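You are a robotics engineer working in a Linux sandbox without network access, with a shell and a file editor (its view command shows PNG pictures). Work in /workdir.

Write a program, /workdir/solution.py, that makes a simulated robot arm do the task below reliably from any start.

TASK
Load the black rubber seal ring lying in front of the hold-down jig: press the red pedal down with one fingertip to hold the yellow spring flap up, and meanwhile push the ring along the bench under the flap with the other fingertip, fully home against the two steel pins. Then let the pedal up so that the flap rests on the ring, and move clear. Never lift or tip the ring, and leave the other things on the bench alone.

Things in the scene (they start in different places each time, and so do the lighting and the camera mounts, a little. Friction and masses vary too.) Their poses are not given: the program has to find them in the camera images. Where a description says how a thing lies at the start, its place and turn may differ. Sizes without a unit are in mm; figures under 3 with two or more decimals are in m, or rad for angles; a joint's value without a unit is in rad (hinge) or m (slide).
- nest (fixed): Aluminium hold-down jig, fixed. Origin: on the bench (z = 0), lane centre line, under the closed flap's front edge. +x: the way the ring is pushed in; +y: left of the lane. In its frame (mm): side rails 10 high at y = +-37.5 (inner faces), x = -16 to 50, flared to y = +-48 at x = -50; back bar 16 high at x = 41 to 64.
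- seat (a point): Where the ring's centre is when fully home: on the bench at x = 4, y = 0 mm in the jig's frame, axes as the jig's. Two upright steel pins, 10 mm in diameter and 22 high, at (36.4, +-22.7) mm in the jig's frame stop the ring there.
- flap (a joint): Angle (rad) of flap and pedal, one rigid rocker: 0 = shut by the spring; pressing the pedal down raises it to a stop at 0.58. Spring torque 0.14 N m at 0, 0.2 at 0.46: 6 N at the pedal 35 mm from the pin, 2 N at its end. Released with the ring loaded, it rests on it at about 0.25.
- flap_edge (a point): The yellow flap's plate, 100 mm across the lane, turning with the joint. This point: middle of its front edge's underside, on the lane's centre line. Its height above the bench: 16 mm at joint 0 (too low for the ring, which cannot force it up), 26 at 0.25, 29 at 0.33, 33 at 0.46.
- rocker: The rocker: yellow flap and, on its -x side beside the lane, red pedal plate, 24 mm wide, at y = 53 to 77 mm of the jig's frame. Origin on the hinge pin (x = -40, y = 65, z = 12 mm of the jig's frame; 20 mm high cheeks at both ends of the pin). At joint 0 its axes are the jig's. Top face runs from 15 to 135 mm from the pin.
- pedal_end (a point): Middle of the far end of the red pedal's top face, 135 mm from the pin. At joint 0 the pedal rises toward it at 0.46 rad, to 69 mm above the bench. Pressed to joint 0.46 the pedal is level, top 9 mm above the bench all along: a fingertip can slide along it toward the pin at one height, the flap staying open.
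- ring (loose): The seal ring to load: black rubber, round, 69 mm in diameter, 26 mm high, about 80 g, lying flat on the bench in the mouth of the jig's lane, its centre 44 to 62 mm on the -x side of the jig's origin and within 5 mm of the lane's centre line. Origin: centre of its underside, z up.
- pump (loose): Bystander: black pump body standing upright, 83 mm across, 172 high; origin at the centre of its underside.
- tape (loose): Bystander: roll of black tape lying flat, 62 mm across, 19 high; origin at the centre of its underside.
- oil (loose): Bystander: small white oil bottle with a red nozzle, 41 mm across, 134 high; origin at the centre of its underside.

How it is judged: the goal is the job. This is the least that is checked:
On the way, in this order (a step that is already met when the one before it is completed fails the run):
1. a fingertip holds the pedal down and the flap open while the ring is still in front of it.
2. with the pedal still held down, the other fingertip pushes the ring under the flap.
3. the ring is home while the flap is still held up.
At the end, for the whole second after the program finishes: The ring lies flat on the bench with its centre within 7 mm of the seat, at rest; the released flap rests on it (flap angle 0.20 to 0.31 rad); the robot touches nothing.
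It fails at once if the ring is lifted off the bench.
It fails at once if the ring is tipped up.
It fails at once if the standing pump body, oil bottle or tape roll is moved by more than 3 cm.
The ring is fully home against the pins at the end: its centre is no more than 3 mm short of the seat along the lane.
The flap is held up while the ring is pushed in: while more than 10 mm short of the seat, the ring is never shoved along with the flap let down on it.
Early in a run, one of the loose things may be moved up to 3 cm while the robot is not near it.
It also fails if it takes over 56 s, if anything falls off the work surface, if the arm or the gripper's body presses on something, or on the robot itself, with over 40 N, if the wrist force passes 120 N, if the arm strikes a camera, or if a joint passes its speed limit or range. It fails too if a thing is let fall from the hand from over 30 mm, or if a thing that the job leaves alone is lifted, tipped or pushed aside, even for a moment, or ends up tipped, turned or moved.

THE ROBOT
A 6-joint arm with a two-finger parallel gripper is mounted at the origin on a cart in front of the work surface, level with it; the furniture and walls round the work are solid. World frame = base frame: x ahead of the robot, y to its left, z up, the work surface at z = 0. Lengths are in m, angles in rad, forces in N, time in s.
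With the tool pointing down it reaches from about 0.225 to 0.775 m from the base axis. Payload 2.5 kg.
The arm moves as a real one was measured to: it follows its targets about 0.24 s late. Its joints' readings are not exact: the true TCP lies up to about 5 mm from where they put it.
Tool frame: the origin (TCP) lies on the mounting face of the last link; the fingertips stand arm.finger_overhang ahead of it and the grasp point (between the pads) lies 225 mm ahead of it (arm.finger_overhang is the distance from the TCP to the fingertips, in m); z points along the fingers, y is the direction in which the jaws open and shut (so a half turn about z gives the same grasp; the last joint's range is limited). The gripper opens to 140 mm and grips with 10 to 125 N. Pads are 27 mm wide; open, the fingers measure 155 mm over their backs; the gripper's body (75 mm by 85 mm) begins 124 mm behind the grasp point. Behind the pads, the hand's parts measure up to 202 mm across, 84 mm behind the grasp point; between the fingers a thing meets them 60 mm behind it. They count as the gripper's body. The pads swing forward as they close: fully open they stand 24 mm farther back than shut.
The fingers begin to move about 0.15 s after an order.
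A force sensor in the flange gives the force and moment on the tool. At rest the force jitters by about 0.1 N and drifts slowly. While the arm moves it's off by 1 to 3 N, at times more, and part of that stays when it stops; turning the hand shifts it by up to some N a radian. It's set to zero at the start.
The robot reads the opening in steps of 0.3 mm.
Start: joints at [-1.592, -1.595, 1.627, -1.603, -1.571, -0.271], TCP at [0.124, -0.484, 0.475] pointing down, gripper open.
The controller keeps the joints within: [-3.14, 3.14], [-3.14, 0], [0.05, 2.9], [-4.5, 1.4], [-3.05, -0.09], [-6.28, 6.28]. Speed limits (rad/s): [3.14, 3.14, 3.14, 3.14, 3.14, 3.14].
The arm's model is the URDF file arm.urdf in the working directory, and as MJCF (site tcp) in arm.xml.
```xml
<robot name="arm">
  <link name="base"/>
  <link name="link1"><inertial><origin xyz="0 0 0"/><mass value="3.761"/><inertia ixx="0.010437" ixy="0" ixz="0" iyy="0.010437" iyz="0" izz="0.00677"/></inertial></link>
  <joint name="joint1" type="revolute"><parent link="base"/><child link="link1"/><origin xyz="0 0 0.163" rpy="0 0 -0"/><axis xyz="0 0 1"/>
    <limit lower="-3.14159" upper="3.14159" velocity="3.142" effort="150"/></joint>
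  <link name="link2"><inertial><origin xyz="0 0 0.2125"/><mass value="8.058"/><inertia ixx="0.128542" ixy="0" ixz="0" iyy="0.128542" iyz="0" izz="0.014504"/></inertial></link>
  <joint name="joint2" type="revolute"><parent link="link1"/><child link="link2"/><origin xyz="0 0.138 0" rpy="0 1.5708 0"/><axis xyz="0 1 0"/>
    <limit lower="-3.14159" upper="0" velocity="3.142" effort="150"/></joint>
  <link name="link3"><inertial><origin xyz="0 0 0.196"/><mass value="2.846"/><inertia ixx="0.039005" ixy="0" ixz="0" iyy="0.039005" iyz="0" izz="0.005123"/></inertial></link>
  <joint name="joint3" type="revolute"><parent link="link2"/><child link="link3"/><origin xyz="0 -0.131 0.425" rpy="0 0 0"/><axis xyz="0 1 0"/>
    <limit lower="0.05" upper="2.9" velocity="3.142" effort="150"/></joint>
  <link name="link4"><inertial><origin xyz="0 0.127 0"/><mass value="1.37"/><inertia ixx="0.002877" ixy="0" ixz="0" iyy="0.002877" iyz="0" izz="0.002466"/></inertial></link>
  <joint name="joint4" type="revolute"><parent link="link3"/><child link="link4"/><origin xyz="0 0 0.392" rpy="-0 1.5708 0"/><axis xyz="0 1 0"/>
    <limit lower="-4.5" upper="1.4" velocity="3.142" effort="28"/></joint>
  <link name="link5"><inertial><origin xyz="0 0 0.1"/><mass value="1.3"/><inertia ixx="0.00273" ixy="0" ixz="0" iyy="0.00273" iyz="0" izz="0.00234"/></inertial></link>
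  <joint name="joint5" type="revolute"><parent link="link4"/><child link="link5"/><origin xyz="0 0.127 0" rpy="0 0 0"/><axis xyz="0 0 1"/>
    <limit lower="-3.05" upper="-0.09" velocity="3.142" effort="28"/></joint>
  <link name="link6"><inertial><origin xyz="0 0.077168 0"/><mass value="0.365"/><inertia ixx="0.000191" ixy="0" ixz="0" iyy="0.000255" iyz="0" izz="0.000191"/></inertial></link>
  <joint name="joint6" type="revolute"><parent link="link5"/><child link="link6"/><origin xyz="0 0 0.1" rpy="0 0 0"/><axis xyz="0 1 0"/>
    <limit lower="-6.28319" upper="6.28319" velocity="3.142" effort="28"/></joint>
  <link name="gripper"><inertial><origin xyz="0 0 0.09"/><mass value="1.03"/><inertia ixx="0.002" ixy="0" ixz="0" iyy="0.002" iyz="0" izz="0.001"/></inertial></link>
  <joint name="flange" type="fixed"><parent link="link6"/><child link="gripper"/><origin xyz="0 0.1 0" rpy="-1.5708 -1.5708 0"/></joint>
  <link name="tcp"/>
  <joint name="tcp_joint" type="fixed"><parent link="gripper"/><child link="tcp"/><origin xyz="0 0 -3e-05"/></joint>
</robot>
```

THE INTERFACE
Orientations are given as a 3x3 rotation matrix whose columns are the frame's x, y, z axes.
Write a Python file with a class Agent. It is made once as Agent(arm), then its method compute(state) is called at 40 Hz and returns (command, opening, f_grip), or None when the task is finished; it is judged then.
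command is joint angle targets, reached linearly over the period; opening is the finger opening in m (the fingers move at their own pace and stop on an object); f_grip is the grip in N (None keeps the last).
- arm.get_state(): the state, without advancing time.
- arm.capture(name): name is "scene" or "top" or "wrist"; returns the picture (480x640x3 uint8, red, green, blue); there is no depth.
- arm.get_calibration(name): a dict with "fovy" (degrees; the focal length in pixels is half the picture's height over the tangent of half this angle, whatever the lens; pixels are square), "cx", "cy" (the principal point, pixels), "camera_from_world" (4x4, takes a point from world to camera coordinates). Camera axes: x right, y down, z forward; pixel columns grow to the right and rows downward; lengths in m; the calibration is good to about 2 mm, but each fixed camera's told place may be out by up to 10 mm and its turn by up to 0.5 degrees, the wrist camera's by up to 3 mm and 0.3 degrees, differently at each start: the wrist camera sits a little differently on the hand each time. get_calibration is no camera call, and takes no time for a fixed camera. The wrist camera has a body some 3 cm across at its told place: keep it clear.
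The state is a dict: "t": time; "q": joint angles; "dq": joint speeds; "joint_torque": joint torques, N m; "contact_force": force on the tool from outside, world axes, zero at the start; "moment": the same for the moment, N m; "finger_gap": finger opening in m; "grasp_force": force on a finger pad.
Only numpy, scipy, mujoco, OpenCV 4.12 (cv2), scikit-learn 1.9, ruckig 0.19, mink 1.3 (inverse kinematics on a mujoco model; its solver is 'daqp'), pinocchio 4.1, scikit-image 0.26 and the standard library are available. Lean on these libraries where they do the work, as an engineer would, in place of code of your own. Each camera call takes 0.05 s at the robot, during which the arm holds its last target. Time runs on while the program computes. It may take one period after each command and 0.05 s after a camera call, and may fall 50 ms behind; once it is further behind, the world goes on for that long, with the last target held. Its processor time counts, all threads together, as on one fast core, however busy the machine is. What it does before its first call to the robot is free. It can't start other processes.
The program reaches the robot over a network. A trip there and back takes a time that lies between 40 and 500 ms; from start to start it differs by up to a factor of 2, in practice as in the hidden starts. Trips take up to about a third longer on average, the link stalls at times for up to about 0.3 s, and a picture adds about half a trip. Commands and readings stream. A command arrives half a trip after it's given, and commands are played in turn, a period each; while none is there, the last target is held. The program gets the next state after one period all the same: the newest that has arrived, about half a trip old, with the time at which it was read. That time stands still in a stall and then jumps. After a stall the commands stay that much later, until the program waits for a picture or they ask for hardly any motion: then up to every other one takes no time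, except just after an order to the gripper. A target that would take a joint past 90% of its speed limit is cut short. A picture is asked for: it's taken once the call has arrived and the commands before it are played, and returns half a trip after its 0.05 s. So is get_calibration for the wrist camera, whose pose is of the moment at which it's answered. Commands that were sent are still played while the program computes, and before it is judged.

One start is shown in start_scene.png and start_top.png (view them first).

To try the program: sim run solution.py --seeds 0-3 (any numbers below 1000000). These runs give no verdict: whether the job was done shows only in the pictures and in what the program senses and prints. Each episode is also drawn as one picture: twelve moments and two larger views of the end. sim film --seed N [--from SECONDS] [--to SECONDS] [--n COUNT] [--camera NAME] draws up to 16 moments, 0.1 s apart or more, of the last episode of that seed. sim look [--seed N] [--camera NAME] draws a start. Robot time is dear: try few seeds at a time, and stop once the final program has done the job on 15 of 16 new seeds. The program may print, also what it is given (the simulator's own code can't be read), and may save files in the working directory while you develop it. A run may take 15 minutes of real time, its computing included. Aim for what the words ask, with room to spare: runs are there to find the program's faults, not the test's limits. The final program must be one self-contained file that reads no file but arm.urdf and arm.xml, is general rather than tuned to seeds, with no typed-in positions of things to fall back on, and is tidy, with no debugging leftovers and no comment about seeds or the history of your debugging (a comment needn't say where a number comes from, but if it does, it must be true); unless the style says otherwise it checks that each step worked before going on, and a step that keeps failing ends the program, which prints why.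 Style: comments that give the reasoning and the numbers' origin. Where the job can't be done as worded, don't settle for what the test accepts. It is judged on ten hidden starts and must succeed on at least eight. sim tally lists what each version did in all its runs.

View /workdir/start_scene.png

View /workdir/start_top.png

```bash
cd /workdir; ls -la; cat arm.xml; sim --help; sim run --help; sim look --help; sim film --help; nproc
```

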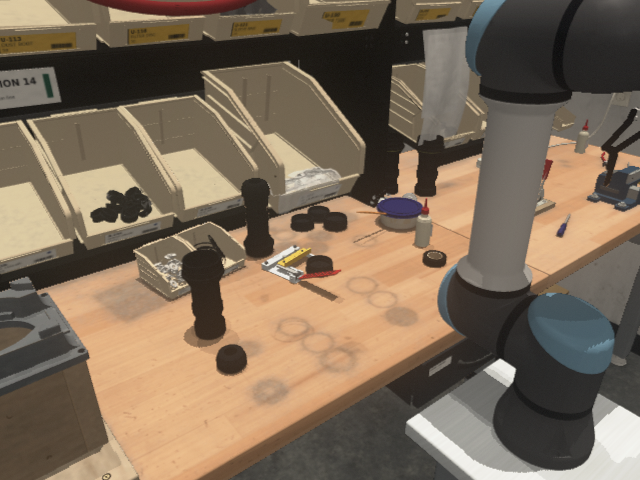

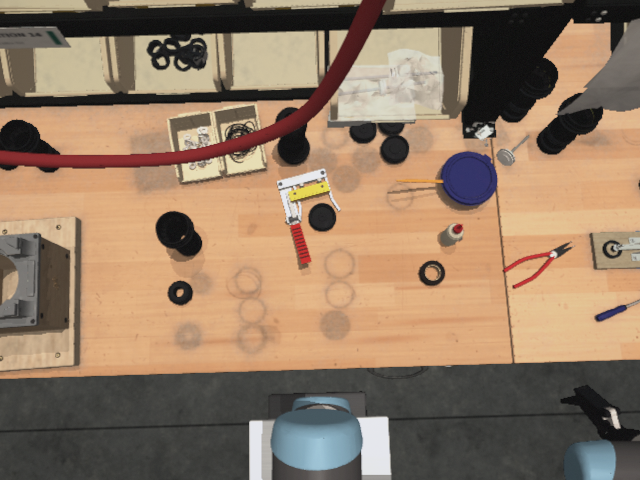

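```text
total 812
drwxr-xr-x  3 agent agent   4096 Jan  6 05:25 .
drwxr-xr-x 23 root  root    4096 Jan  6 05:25 ..
-rw-r--r--  1 agent agent   2853 Jan  1  1970 arm.urdf
-rw-r--r--  1 agent agent   1909 Jan  1  1970 arm.xml
drwxr-xr-x  2 agent agent   4096 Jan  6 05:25 pics
-rw-r--r--  1 agent agent 421796 Jan  1  1970 start_scene.png
-rw-r--r--  1 agent agent 388555 Jan  1  1970 start_top.png
<mujoco model="arm">
  <compiler angle="radian" eulerseq="XYZ"/>
  <worldbody>
    <body name="link1" pos="0 0 0.163" euler="0 0 -0">
      <joint name="joint1" axis="0 0 1" range="-3.14159 3.14159" armature="2.92"/>
      <inertial pos="0 0 0" mass="3.761" fullinertia="0.010437 0.010437 0.00677 0 0 0"/>
      <body name="link2" pos="0 0.138 0" euler="0 1.5708 0">
        <joint name="joint2" axis="0 1 0" range="-3.14159 0" armature="2.93"/>
        <inertial pos="0 0 0.2125" mass="8.058" fullinertia="0.128542 0.128542 0.014504 0 0 0"/>
        <body name="link3" pos="0 -0.131 0.425" euler="0 0 0">
          <joint name="joint3" axis="0 1 0" range="0.05 2.9" armature="2.59"/>
          <inertial pos="0 0 0.196" mass="2.846" fullinertia="0.039005 0.039005 0.005123 0 0 0"/>
          <body name="link4" pos="0 0 0.392" euler="-0 1.5708 0">
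            <joint name="joint4" axis="0 1 0" range="-4.5 1.4" armature="0.304"/>
            <inertial pos="0 0.127 0" mass="1.37" fullinertia="0.002877 0.002877 0.002466 0 0 0"/>
            <body name="link5" pos="0 0.127 0" euler="0 0 0">
              <joint name="joint5" axis="0 0 1" range="-3.05 -0.09" armature="0.299"/>
              <inertial pos="0 0 0.1" mass="1.3" fullinertia="0.00273 0.00273 0.00234 0 0 0"/>
              <body name="link6" pos="0 0 0.1" euler="0 0 0">
                <joint name="joint6" axis="0 1 0" range="-6.28319 6.28319" armature="0.292"/>
                <inertial pos="0 0.077168 0" mass="0.365" fullinertia="0.000191 0.000255 0.000191 0 0 0"/>
                <body name="gripper" pos="0 0.1 0" euler="-1.5708 -1.5708 0">
                  <inertial pos="0 0 0.090" mass="1.03" diaginertia="0.002 0.002 0.001"/>
                  <site name="tcp" pos="0 0 -3e-05"/>
                </body>
              </body>
            </body>
          </body>
        </body>
      </body>
    </body>
  </worldbody>
</mujoco>usage: sim [-h] {run,look,film,tally} ...

positional arguments:
  {run,look,film,tally}

options:
  -h, --help            show this help message and exit
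usage: sim run [-h] [--seeds SEEDS] [--film] program

positional arguments:
  program

options:
  -h, --help     show this help message and exit
  --seeds SEEDS
  --film
usage: sim look [-h] [--seed SEED] [--camera CAMERA]

options:
  -h, --help       show this help message and exit
  --seed SEED
  --camera CAMERA
usage: sim film [-h] [--seed SEED] [--from START] [--to STOP] [--n N]
                [--camera CAMERA]

options:
  -h, --help       show this help message and exit
  --seed SEED
  --from START
  --to STOP
  --n N
  --camera CAMERA
4
```

```bash
cd /workdir; for s in 1 2 3 4 5 6; do sim look --seed $s --camera top; done; sim look --seed 1 --camera wrist; ls pics; python3 -c "import cv2,mujoco;print(mujoco.__version__)"
```

```text
picture: /workdir/pics/look_1.png
picture: /workdir/pics/look_2.png
picture: /workdir/pics/look_3.png
picture: /workdir/pics/look_4.png
picture: /workdir/pics/look_5.png
picture: /workdir/pics/look_6.png
picture: /workdir/pics/look_7.png
look_1.png
look_2.png
look_3.png
look_4.png
look_5.png
look_6.png
look_7.png
3.10.0
```

```bash
cd /workdir; python3 -c "
import cv2,numpy as np
I=[cv2.imread(f'pics/look_{i}.png') for i in range(1,8)]
print([i.shape for i in I])
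cv2.imwrite('m.png',np.vstack([np.hstack(I[0:3]),np.hstack(I[3:6])]))"
```

View /workdir/m.png

View /workdir/pics/look_7.png

```text
[(480, 640, 3), (480, 640, 3), (480, 640, 3), (480, 640, 3), (480, 640, 3), (480, 640, 3), (480, 640, 3)]
```

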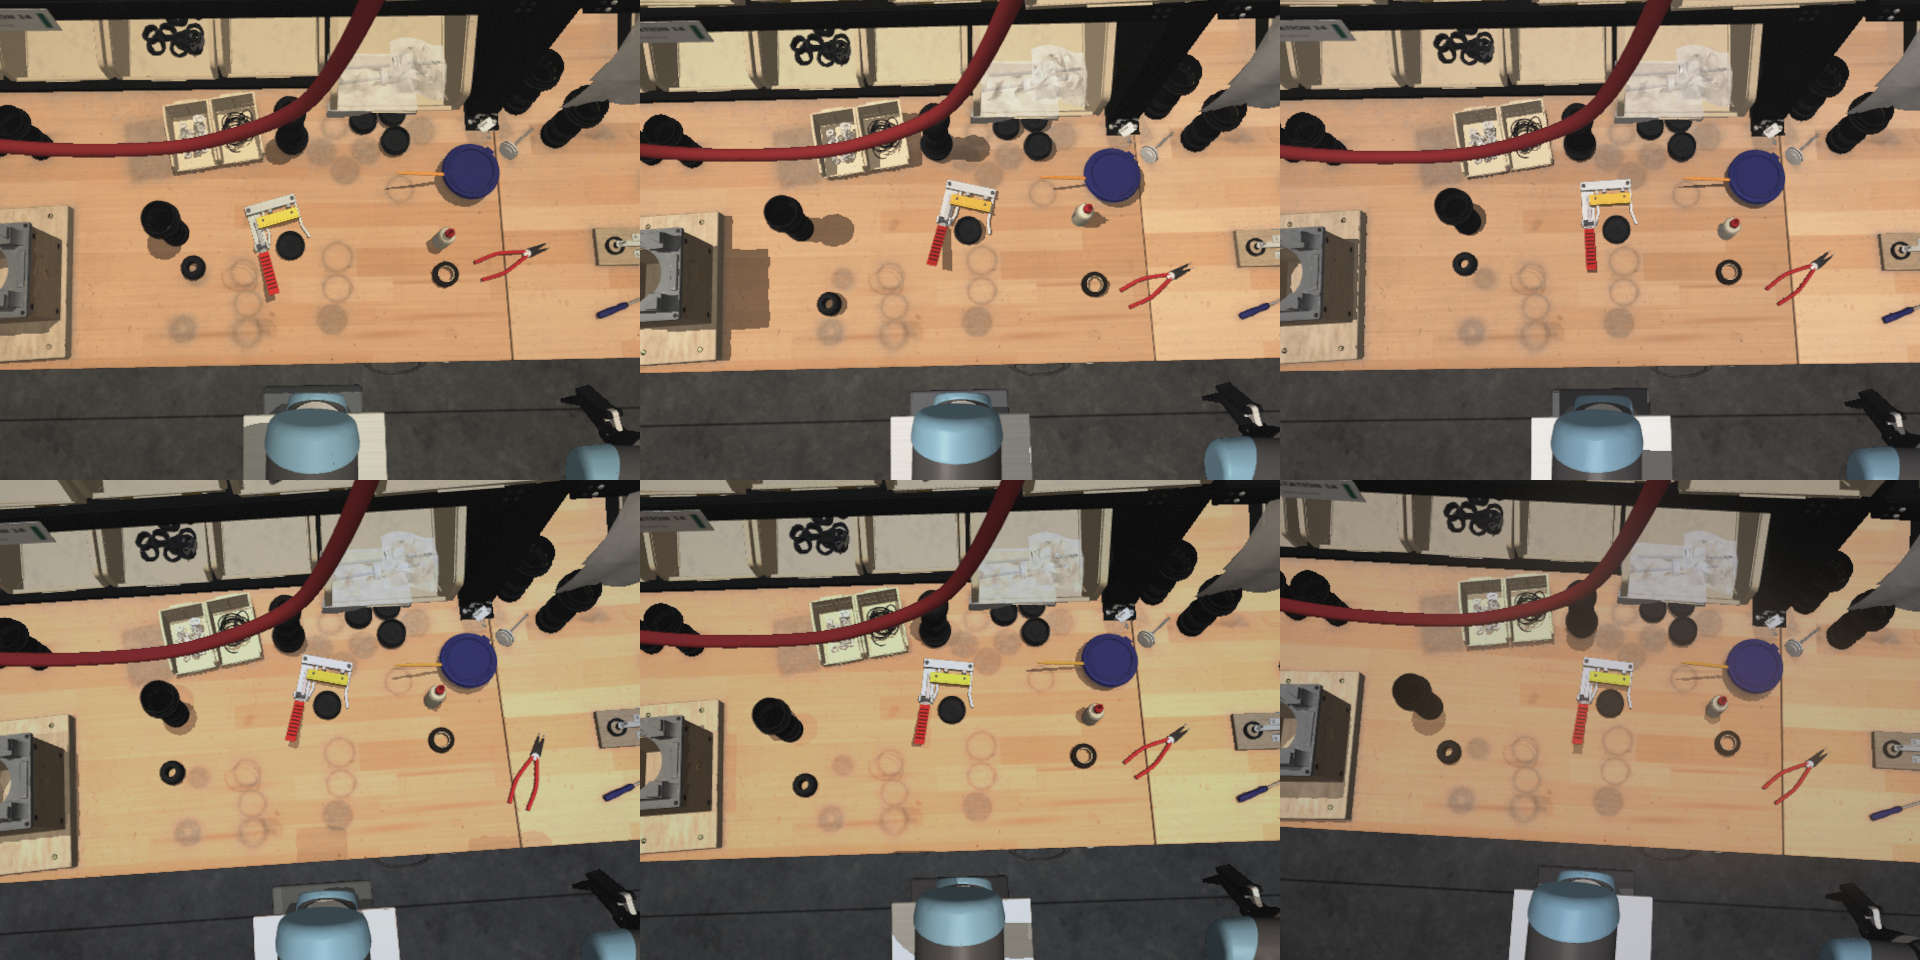

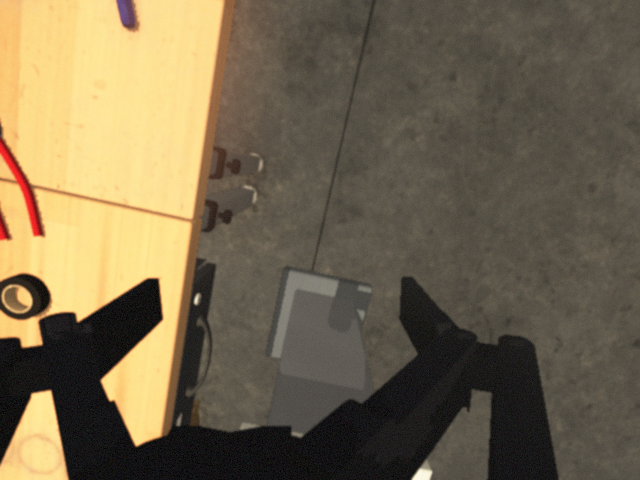

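```bash
cd /workdir; mkdir -p dev; cat > dev/p0.py <<'E'
import numpy as np, mujoco, pickle
np.set_printoptions(precision=4,suppress=True)
class Agent:
    def __init__(s,arm):
        s.arm=arm
        print([a for a in dir(arm) if not a.startswith('_')], arm.finger_overhang)
        m=mujoco.MjModel.from_xml_path('arm.xml');d=mujoco.MjData(m)
        st=arm.get_state();print(st)
        d.qpos[:]=st['q'];mujoco.mj_kinematics(m,d)
        T=np.eye(4);T[:3,:3]=d.site_xmat[0].reshape(3,3);T[:3,3]=d.site_xpos[0]
        print(T)
        for n in ['top','scene','wrist']:
            c=arm.get_calibration(n);print(n,c);print(np.linalg.inv(c['camera_from_world']), arm.get_state()['t'])
        print(np.linalg.inv(T)@np.linalg.inv(c['camera_from_world']))
    def compute(s,st): return None
E
sim run dev/p0.py --seeds 0-1
```

```text
seed 0: ran (1.37 s)
  peaks (forces smoothed over 0.04 s; joint_speed as a share of its limit): {'wrist_N': 0.02, 'joint_speed': 0.0}
  printed:
    ['IKError', 'capture', 'finger_overhang', 'get_calibration', 'get_state'] 0.2439
    {'t': 0.0, 'q': array([-1.5923, -1.5945,  1.6272, -1.6035, -1.5708, -0.2713]), 'dq': array([ 0.0006,  0.    , -0.0002, -0.001 ,  0.0004, -0.0004]), 'joint_torque': array([  0.0035, -22.5441, -23.7022,  -2.6332,   0.0043,   0.0017]), 'contact_force': array([0., 0., 0.]), 'moment': array([-0.    , -0.0006,  0.0004]), 'grasp_force': 0.0, 'finger_gap': 0.140049}
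    [[ 0.2472 -0.969  -0.      0.1236]
     [-0.969  -0.2472  0.     -0.4845]
     [-0.      0.     -1.      0.4751]
     [ 0.      0.      0.      1.    ]]
    top {'fovy': 45.17571956699434, 'cx': 313.8389277421445, 'cy': 241.2406252551639, 'camera_from_world': array([[-0.0071, -1.    ,  0.0008,  0.0204],
           [-0.9771,  0.0067, -0.2125,  0.5661],
           [ 0.2125, -0.0022, -0.9772,  1.2655],
           [ 0.    ,  0.    ,  0.    ,  1.    ]])}
    [[-0.0071 -0.9771  0.2125  0.2844]
     [-1.      0.0067 -0.0022  0.0194]
     [ 0.0008 -0.2125 -0.9772  1.3569]
     [ 0.      0.      0.      1.    ]] 0.0
    scene {'fovy': 49.931636898210385, 'cx': 321.81605162982066, 'cy': 250.3189754417486, 'camera_from_world': array([[-0.6624, -0.7488, -0.025 ,  0.3375],
           [-0.3591,  0.3465, -0.8666,  0.2516],
           [ 0.6575, -0.5651, -0.4984,  0.8321],
           [ 0.    ,  0.    ,  0.    ,  1.    ]])}
    [[-0.6624 -0.3591  0.6575 -0.2333]
     [-0.7488  0.3465 -0.5651  0.6357]
     [-0.025  -0.8666 -0.4984  0.6412]
     [ 0.      0.      0.      1.    ]] 0.0
    wrist {'fovy': 67.55484683248469, 'cx': 319.25299633467114, 'cy': 249.0433576181399, 'camera_from_world': array([[-0.9691, -0.2466,  0.0005, -0.0211],
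           [-0.2404,  0.9453,  0.2204,  0.4592],
           [-0.0548,  0.2135, -0.9754,  0.57  ],
           [ 0.    ,  0.    ,  0.    ,  1.    ]])}
    [[-0.9691 -0.2404 -0.0548  0.1212]
     [-0.2466  0.9453  0.2135 -0.561 ]
     [ 0.0005  0.2204 -0.9754  0.4548]
     [ 0.      0.      0.      1.    ]] 0.0417
    [[-0.0007 -0.9754 -0.2204  0.0735]
     [ 1.     -0.0008  0.0003  0.0212]
     [-0.0005 -0.2204  0.9754  0.0203]
     [ 0.      0.      0.      1.    ]]
seed 1: ran (1.37 s)
  peaks (forces smoothed over 0.04 s; joint_speed as a share of its limit): {'wrist_N': 0.02, 'joint_speed': 0.0}
  printed:
    ['IKError', 'capture', 'finger_overhang', 'get_calibration', 'get_state'] 0.2439
    {'t': 0.0, 'q': array([-1.5923, -1.5945,  1.6272, -1.6035, -1.5708, -0.2713]), 'dq': array([ 0.0001,  0.0004, -0.0001, -0.0007,  0.0018,  0.0003]), 'joint_torque': array([  0.0044, -22.5495, -23.7001,  -2.6326,   0.0089,   0.0039]), 'contact_force': array([0., 0., 0.]), 'moment': array([0.0068, 0.0045, 0.0026]), 'grasp_force': 0.0, 'finger_gap': 0.140049}
    [[ 0.2472 -0.969  -0.      0.1236]
     [-0.969  -0.2472  0.     -0.4845]
     [-0.      0.     -1.      0.4751]
     [ 0.      0.      0.      1.    ]]
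    top {'fovy': 45.17571956699434, 'cx': 313.8389277421445, 'cy': 241.2406252551639, 'camera_from_world': array([[-0.0188, -0.9998,  0.0005,  0.0148],
           [-0.9818,  0.0184, -0.1889,  0.5288],
           [ 0.1889, -0.0041, -0.982 ,  1.2723],
           [ 0.    ,  0.    ,  0.    ,  1.    ]])}
    [[-0.0188 -0.9818  0.1889  0.2792]
     [-0.9998  0.0184 -0.0041  0.0102]
     [ 0.0005 -0.1889 -0.982   1.3492]
     [ 0.      0.      0.      1.    ]] 0.0
    scene {'fovy': 49.931636898210385, 'cx': 321.81605162982066, 'cy': 250.3189754417486, 'camera_from_world': array([[-0.6312, -0.7755, -0.0068,  0.3765],
           [-0.3813,  0.3179, -0.8681,  0.2651],
           [ 0.6754, -0.5454, -0.4964,  0.8205],
           [ 0.    ,  0.    ,  0.    ,  1.    ]])}
    [[-0.6312 -0.3813  0.6754 -0.2154]
     [-0.7755  0.3179 -0.5454  0.6552]
     [-0.0068 -0.8681 -0.4964  0.64  ]
     [ 0.      0.      0.      1.    ]] 0.0
    wrist {'fovy': 67.55484683248469, 'cx': 319.25299633467114, 'cy': 249.0433576181399, 'camera_from_world': array([[-0.9691, -0.2466,  0.0005, -0.0211],
           [-0.2404,  0.9453,  0.2204,  0.4592],
           [-0.0548,  0.2135, -0.9754,  0.57  ],
           [ 0.    ,  0.    ,  0.    ,  1.    ]])}
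    [[-0.9691 -0.2404 -0.0548  0.1212]
     [-0.2466  0.9453  0.2135 -0.561 ]
     [ 0.0005  0.2204 -0.9754  0.4548]
     [ 0.      0.      0.      1.    ]] 0.0417
    [[-0.0007 -0.9754 -0.2204  0.0735]
     [ 1.     -0.0007  0.0003  0.0212]
     [-0.0005 -0.2204  0.9754  0.0203]
     [ 0.      0.      0.      1.    ]]
2 run
```

```bash
cd /workdir; cat > dev/p1.py <<'E'
import numpy as np, mujoco, pickle, cv2, mink, time
from scipy.spatial.transform import Rotation as Rot
np.set_printoptions(precision=4,suppress=True)
DT=0.025
def down(yaw):
    c,s=np.cos(yaw),np.sin(yaw)
    return np.array([[c,s,0],[s,-c,0],[0,0,-1.]])
class Agent:
    def __init__(s,arm):
        s.arm=arm
        s.m=mujoco.MjModel.from_xml_path('arm.xml');s.cfg=mink.Configuration(s.m)
        s.task=mink.FrameTask('tcp','site',1.0,1.0)
        s.g=None;s.op=0.14;s.log=[];s.shots=[]
    def ik(s,p,yaw,q):
        s.cfg.update(q);s.task.set_target(mink.SE3.from_rotation_and_translation(mink.SO3.from_matrix(down(yaw)),np.array(p,float)))
        for i in range(50):
            v=mink.solve_ik(s.cfg,[s.task],1.0,'daqp',1e-6)
            n=np.abs(v).max()
            s.cfg.integrate_inplace(v*min(1,0.3/max(n,1e-9)),1.0)
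            if n<1e-5:break
        return s.cfg.q.copy()
    def jm(s,q1,T):
        q0=s.q.copy();n=int(T/DT)
        for i in range(1,n+1):
            u=i/n;s.q=q0+(q1-q0)*(10*u**3-15*u**4+6*u**5);yield
    def wait(s,T):
        for i in range(int(T/DT)):yield
    def shot(s,n):
        t0=s.st['t']
        im=s.arm.capture(n);c=s.arm.get_calibration(n);st=s.arm.get_state()
        s.shots.append(dict(n=n,im=im,cal=c,st=st,qc=s.q.copy()));print(n,t0,st['t'],st['finger_gap'],st['q']-s.q)
    def run(s):
        s.q=s.st['q'].copy()
        s.shot('top');s.shot('scene')
        s.op=0.072
        for k,(p,yaw,T) in enumerate([((0.45,0.03,0.46),0,3),((0.45,0.03,0.36),0,1.2),((0.45,0.03,0.36),0.6,1.2),((0.53,0.03,0.36),0.6,1.2),((0.48,0.03,0.36),-0.6,1.5)]):
            yield from s.jm(s.ik(p,yaw,s.q),T);yield from s.wait(0.7)
            s.shot('wrist')
        for op in [0.0,0.04,0.06,0.08,0.1,0.14]:
            s.op=op;yield from s.wait(1.2);s.shot('wrist')
        pickle.dump((s.shots,s.log),open('dev/p1_%d.pkl'%int(time.time()*10),'wb'))
    def compute(s,st):
        s.st=st
        if s.g is None:s.g=s.run()
        try:next(s.g)
        except StopIteration:return None
        s.log.append((st,s.q.copy(),s.op))
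        return s.q,s.op,40
E
sim run dev/p1.py --seeds 1-2; ls dev pics
```

```text
seed 1: ran (22.88 s)
  peaks (forces smoothed over 0.04 s; joint_speed as a share of its limit): {'wrist_N': 0.61, 'joint_speed': 0.44}
  printed:
    top 0.0 0.125 0.140049 [ 0.  0.  0.  0.  0. -0.]
    scene 0.0 0.2917 0.140049 [ 0.  0.  0.  0.  0. -0.]
    wrist 3.9667 4.225 0.07207200000000001 [-0. -0. -0. -0. -0. -0.]
    wrist 6.0833 6.325 0.07207200000000001 [ 0.  0. -0.  0.  0.  0.]
    wrist 8.1833 8.425 0.07207200000000001 [ 0.      0.     -0.      0.     -0.      0.0001]
    wrist 10.275 10.5333 0.07207200000000001 [-0. -0.  0. -0.  0. -0.]
    wrist 12.7083 12.9583 0.07207200000000001 [-0.      0.     -0.      0.      0.     -0.0001]
    wrist 14.125 14.375 0.0 [-0.  0.  0.  0.  0.  0.]
    wrist 15.5333 15.8417 0.040131 [-0.  0. -0. -0.  0.  0.]
    wrist 17.0 17.2667 0.06006 [0. 0. 0. 0. 0. 0.]
    wrist 18.4333 18.6833 0.079989 [ 0.  0.  0.  0. -0.  0.]
    wrist 19.8667 20.1167 0.099918 [ 0.  0.  0.  0. -0.  0.]
    wrist 21.2917 21.55 0.140049 [-0. -0.  0. -0.  0.  0.]
seed 2: ran (22.85 s)
  peaks (forces smoothed over 0.04 s; joint_speed as a share of its limit): {'wrist_N': 0.59, 'joint_speed': 0.44}
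  printed:
    top 0.0 0.125 0.140049 [-0.  0.  0.  0.  0. -0.]
    scene 0.0 0.275 0.140049 [-0.  0.  0.  0.  0. -0.]
    wrist 3.95 4.1917 0.07207200000000001 [-0.  0. -0. -0.  0. -0.]
    wrist 6.05 6.3083 0.07207200000000001 [ 0.  0. -0.  0.  0. -0.]
    wrist 8.1583 8.4083 0.07207200000000001 [ 0.      0.     -0.      0.      0.      0.0001]
    wrist 10.2583 10.5083 0.07207200000000001 [-0. -0.  0. -0.  0. -0.]
    wrist 12.6833 12.9333 0.07207200000000001 [ 0.      0.     -0.      0.      0.     -0.0001]
    wrist 14.1083 14.3583 0.0 [ 0.  0. -0.  0.  0.  0.]
    wrist 15.5333 15.7833 0.040131 [-0. -0.  0. -0.  0.  0.]
    wrist 16.9583 17.25 0.06006 [ 0. -0. -0.  0.  0.  0.]
    wrist 18.4167 18.675 0.079989 [0. 0. 0. 0. 0. 0.]
    wrist 19.85 20.1 0.099918 [ 0. -0.  0. -0.  0. -0.]
    wrist 21.275 21.5167 0.140049 [ 0.  0. -0.  0.  0.  0.]
seed 1 drawn, picture: /workdir/pics/film_4_1.png
seed 2 drawn, picture: /workdir/pics/film_4_2.png
2 run
dev:
p0.py
p1.py
p1_17992134628.pkl
p1_17992134630.pkl

pics:
film_4_1.png
film_4_2.png
look_1.png
look_2.png
look_3.png
look_4.png
look_5.png
look_6.png
look_7.png
```

```bash
cd /workdir; python3 -c "
import cv2,numpy as np,pickle,glob
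for k,f in enumerate(sorted(glob.glob('dev/p1_*.pkl'))):
    S,L=pickle.load(open(f,'rb'))
    I=[s['im'][:,:,::-1] for s in S]
    cv2.imwrite(f'm{k}.png',np.vstack([np.hstack(I[2:5]),np.hstack(I[5:8]),np.hstack([I[8],I[11],I[12]])]))
    cv2.imwrite(f'z{k}.png',cv2.resize(I[3],None,fx=2.5,fy=2.5,interpolation=cv2.INTER_CUBIC))
"
```

View /workdir/m0.png

View /workdir/z1.png

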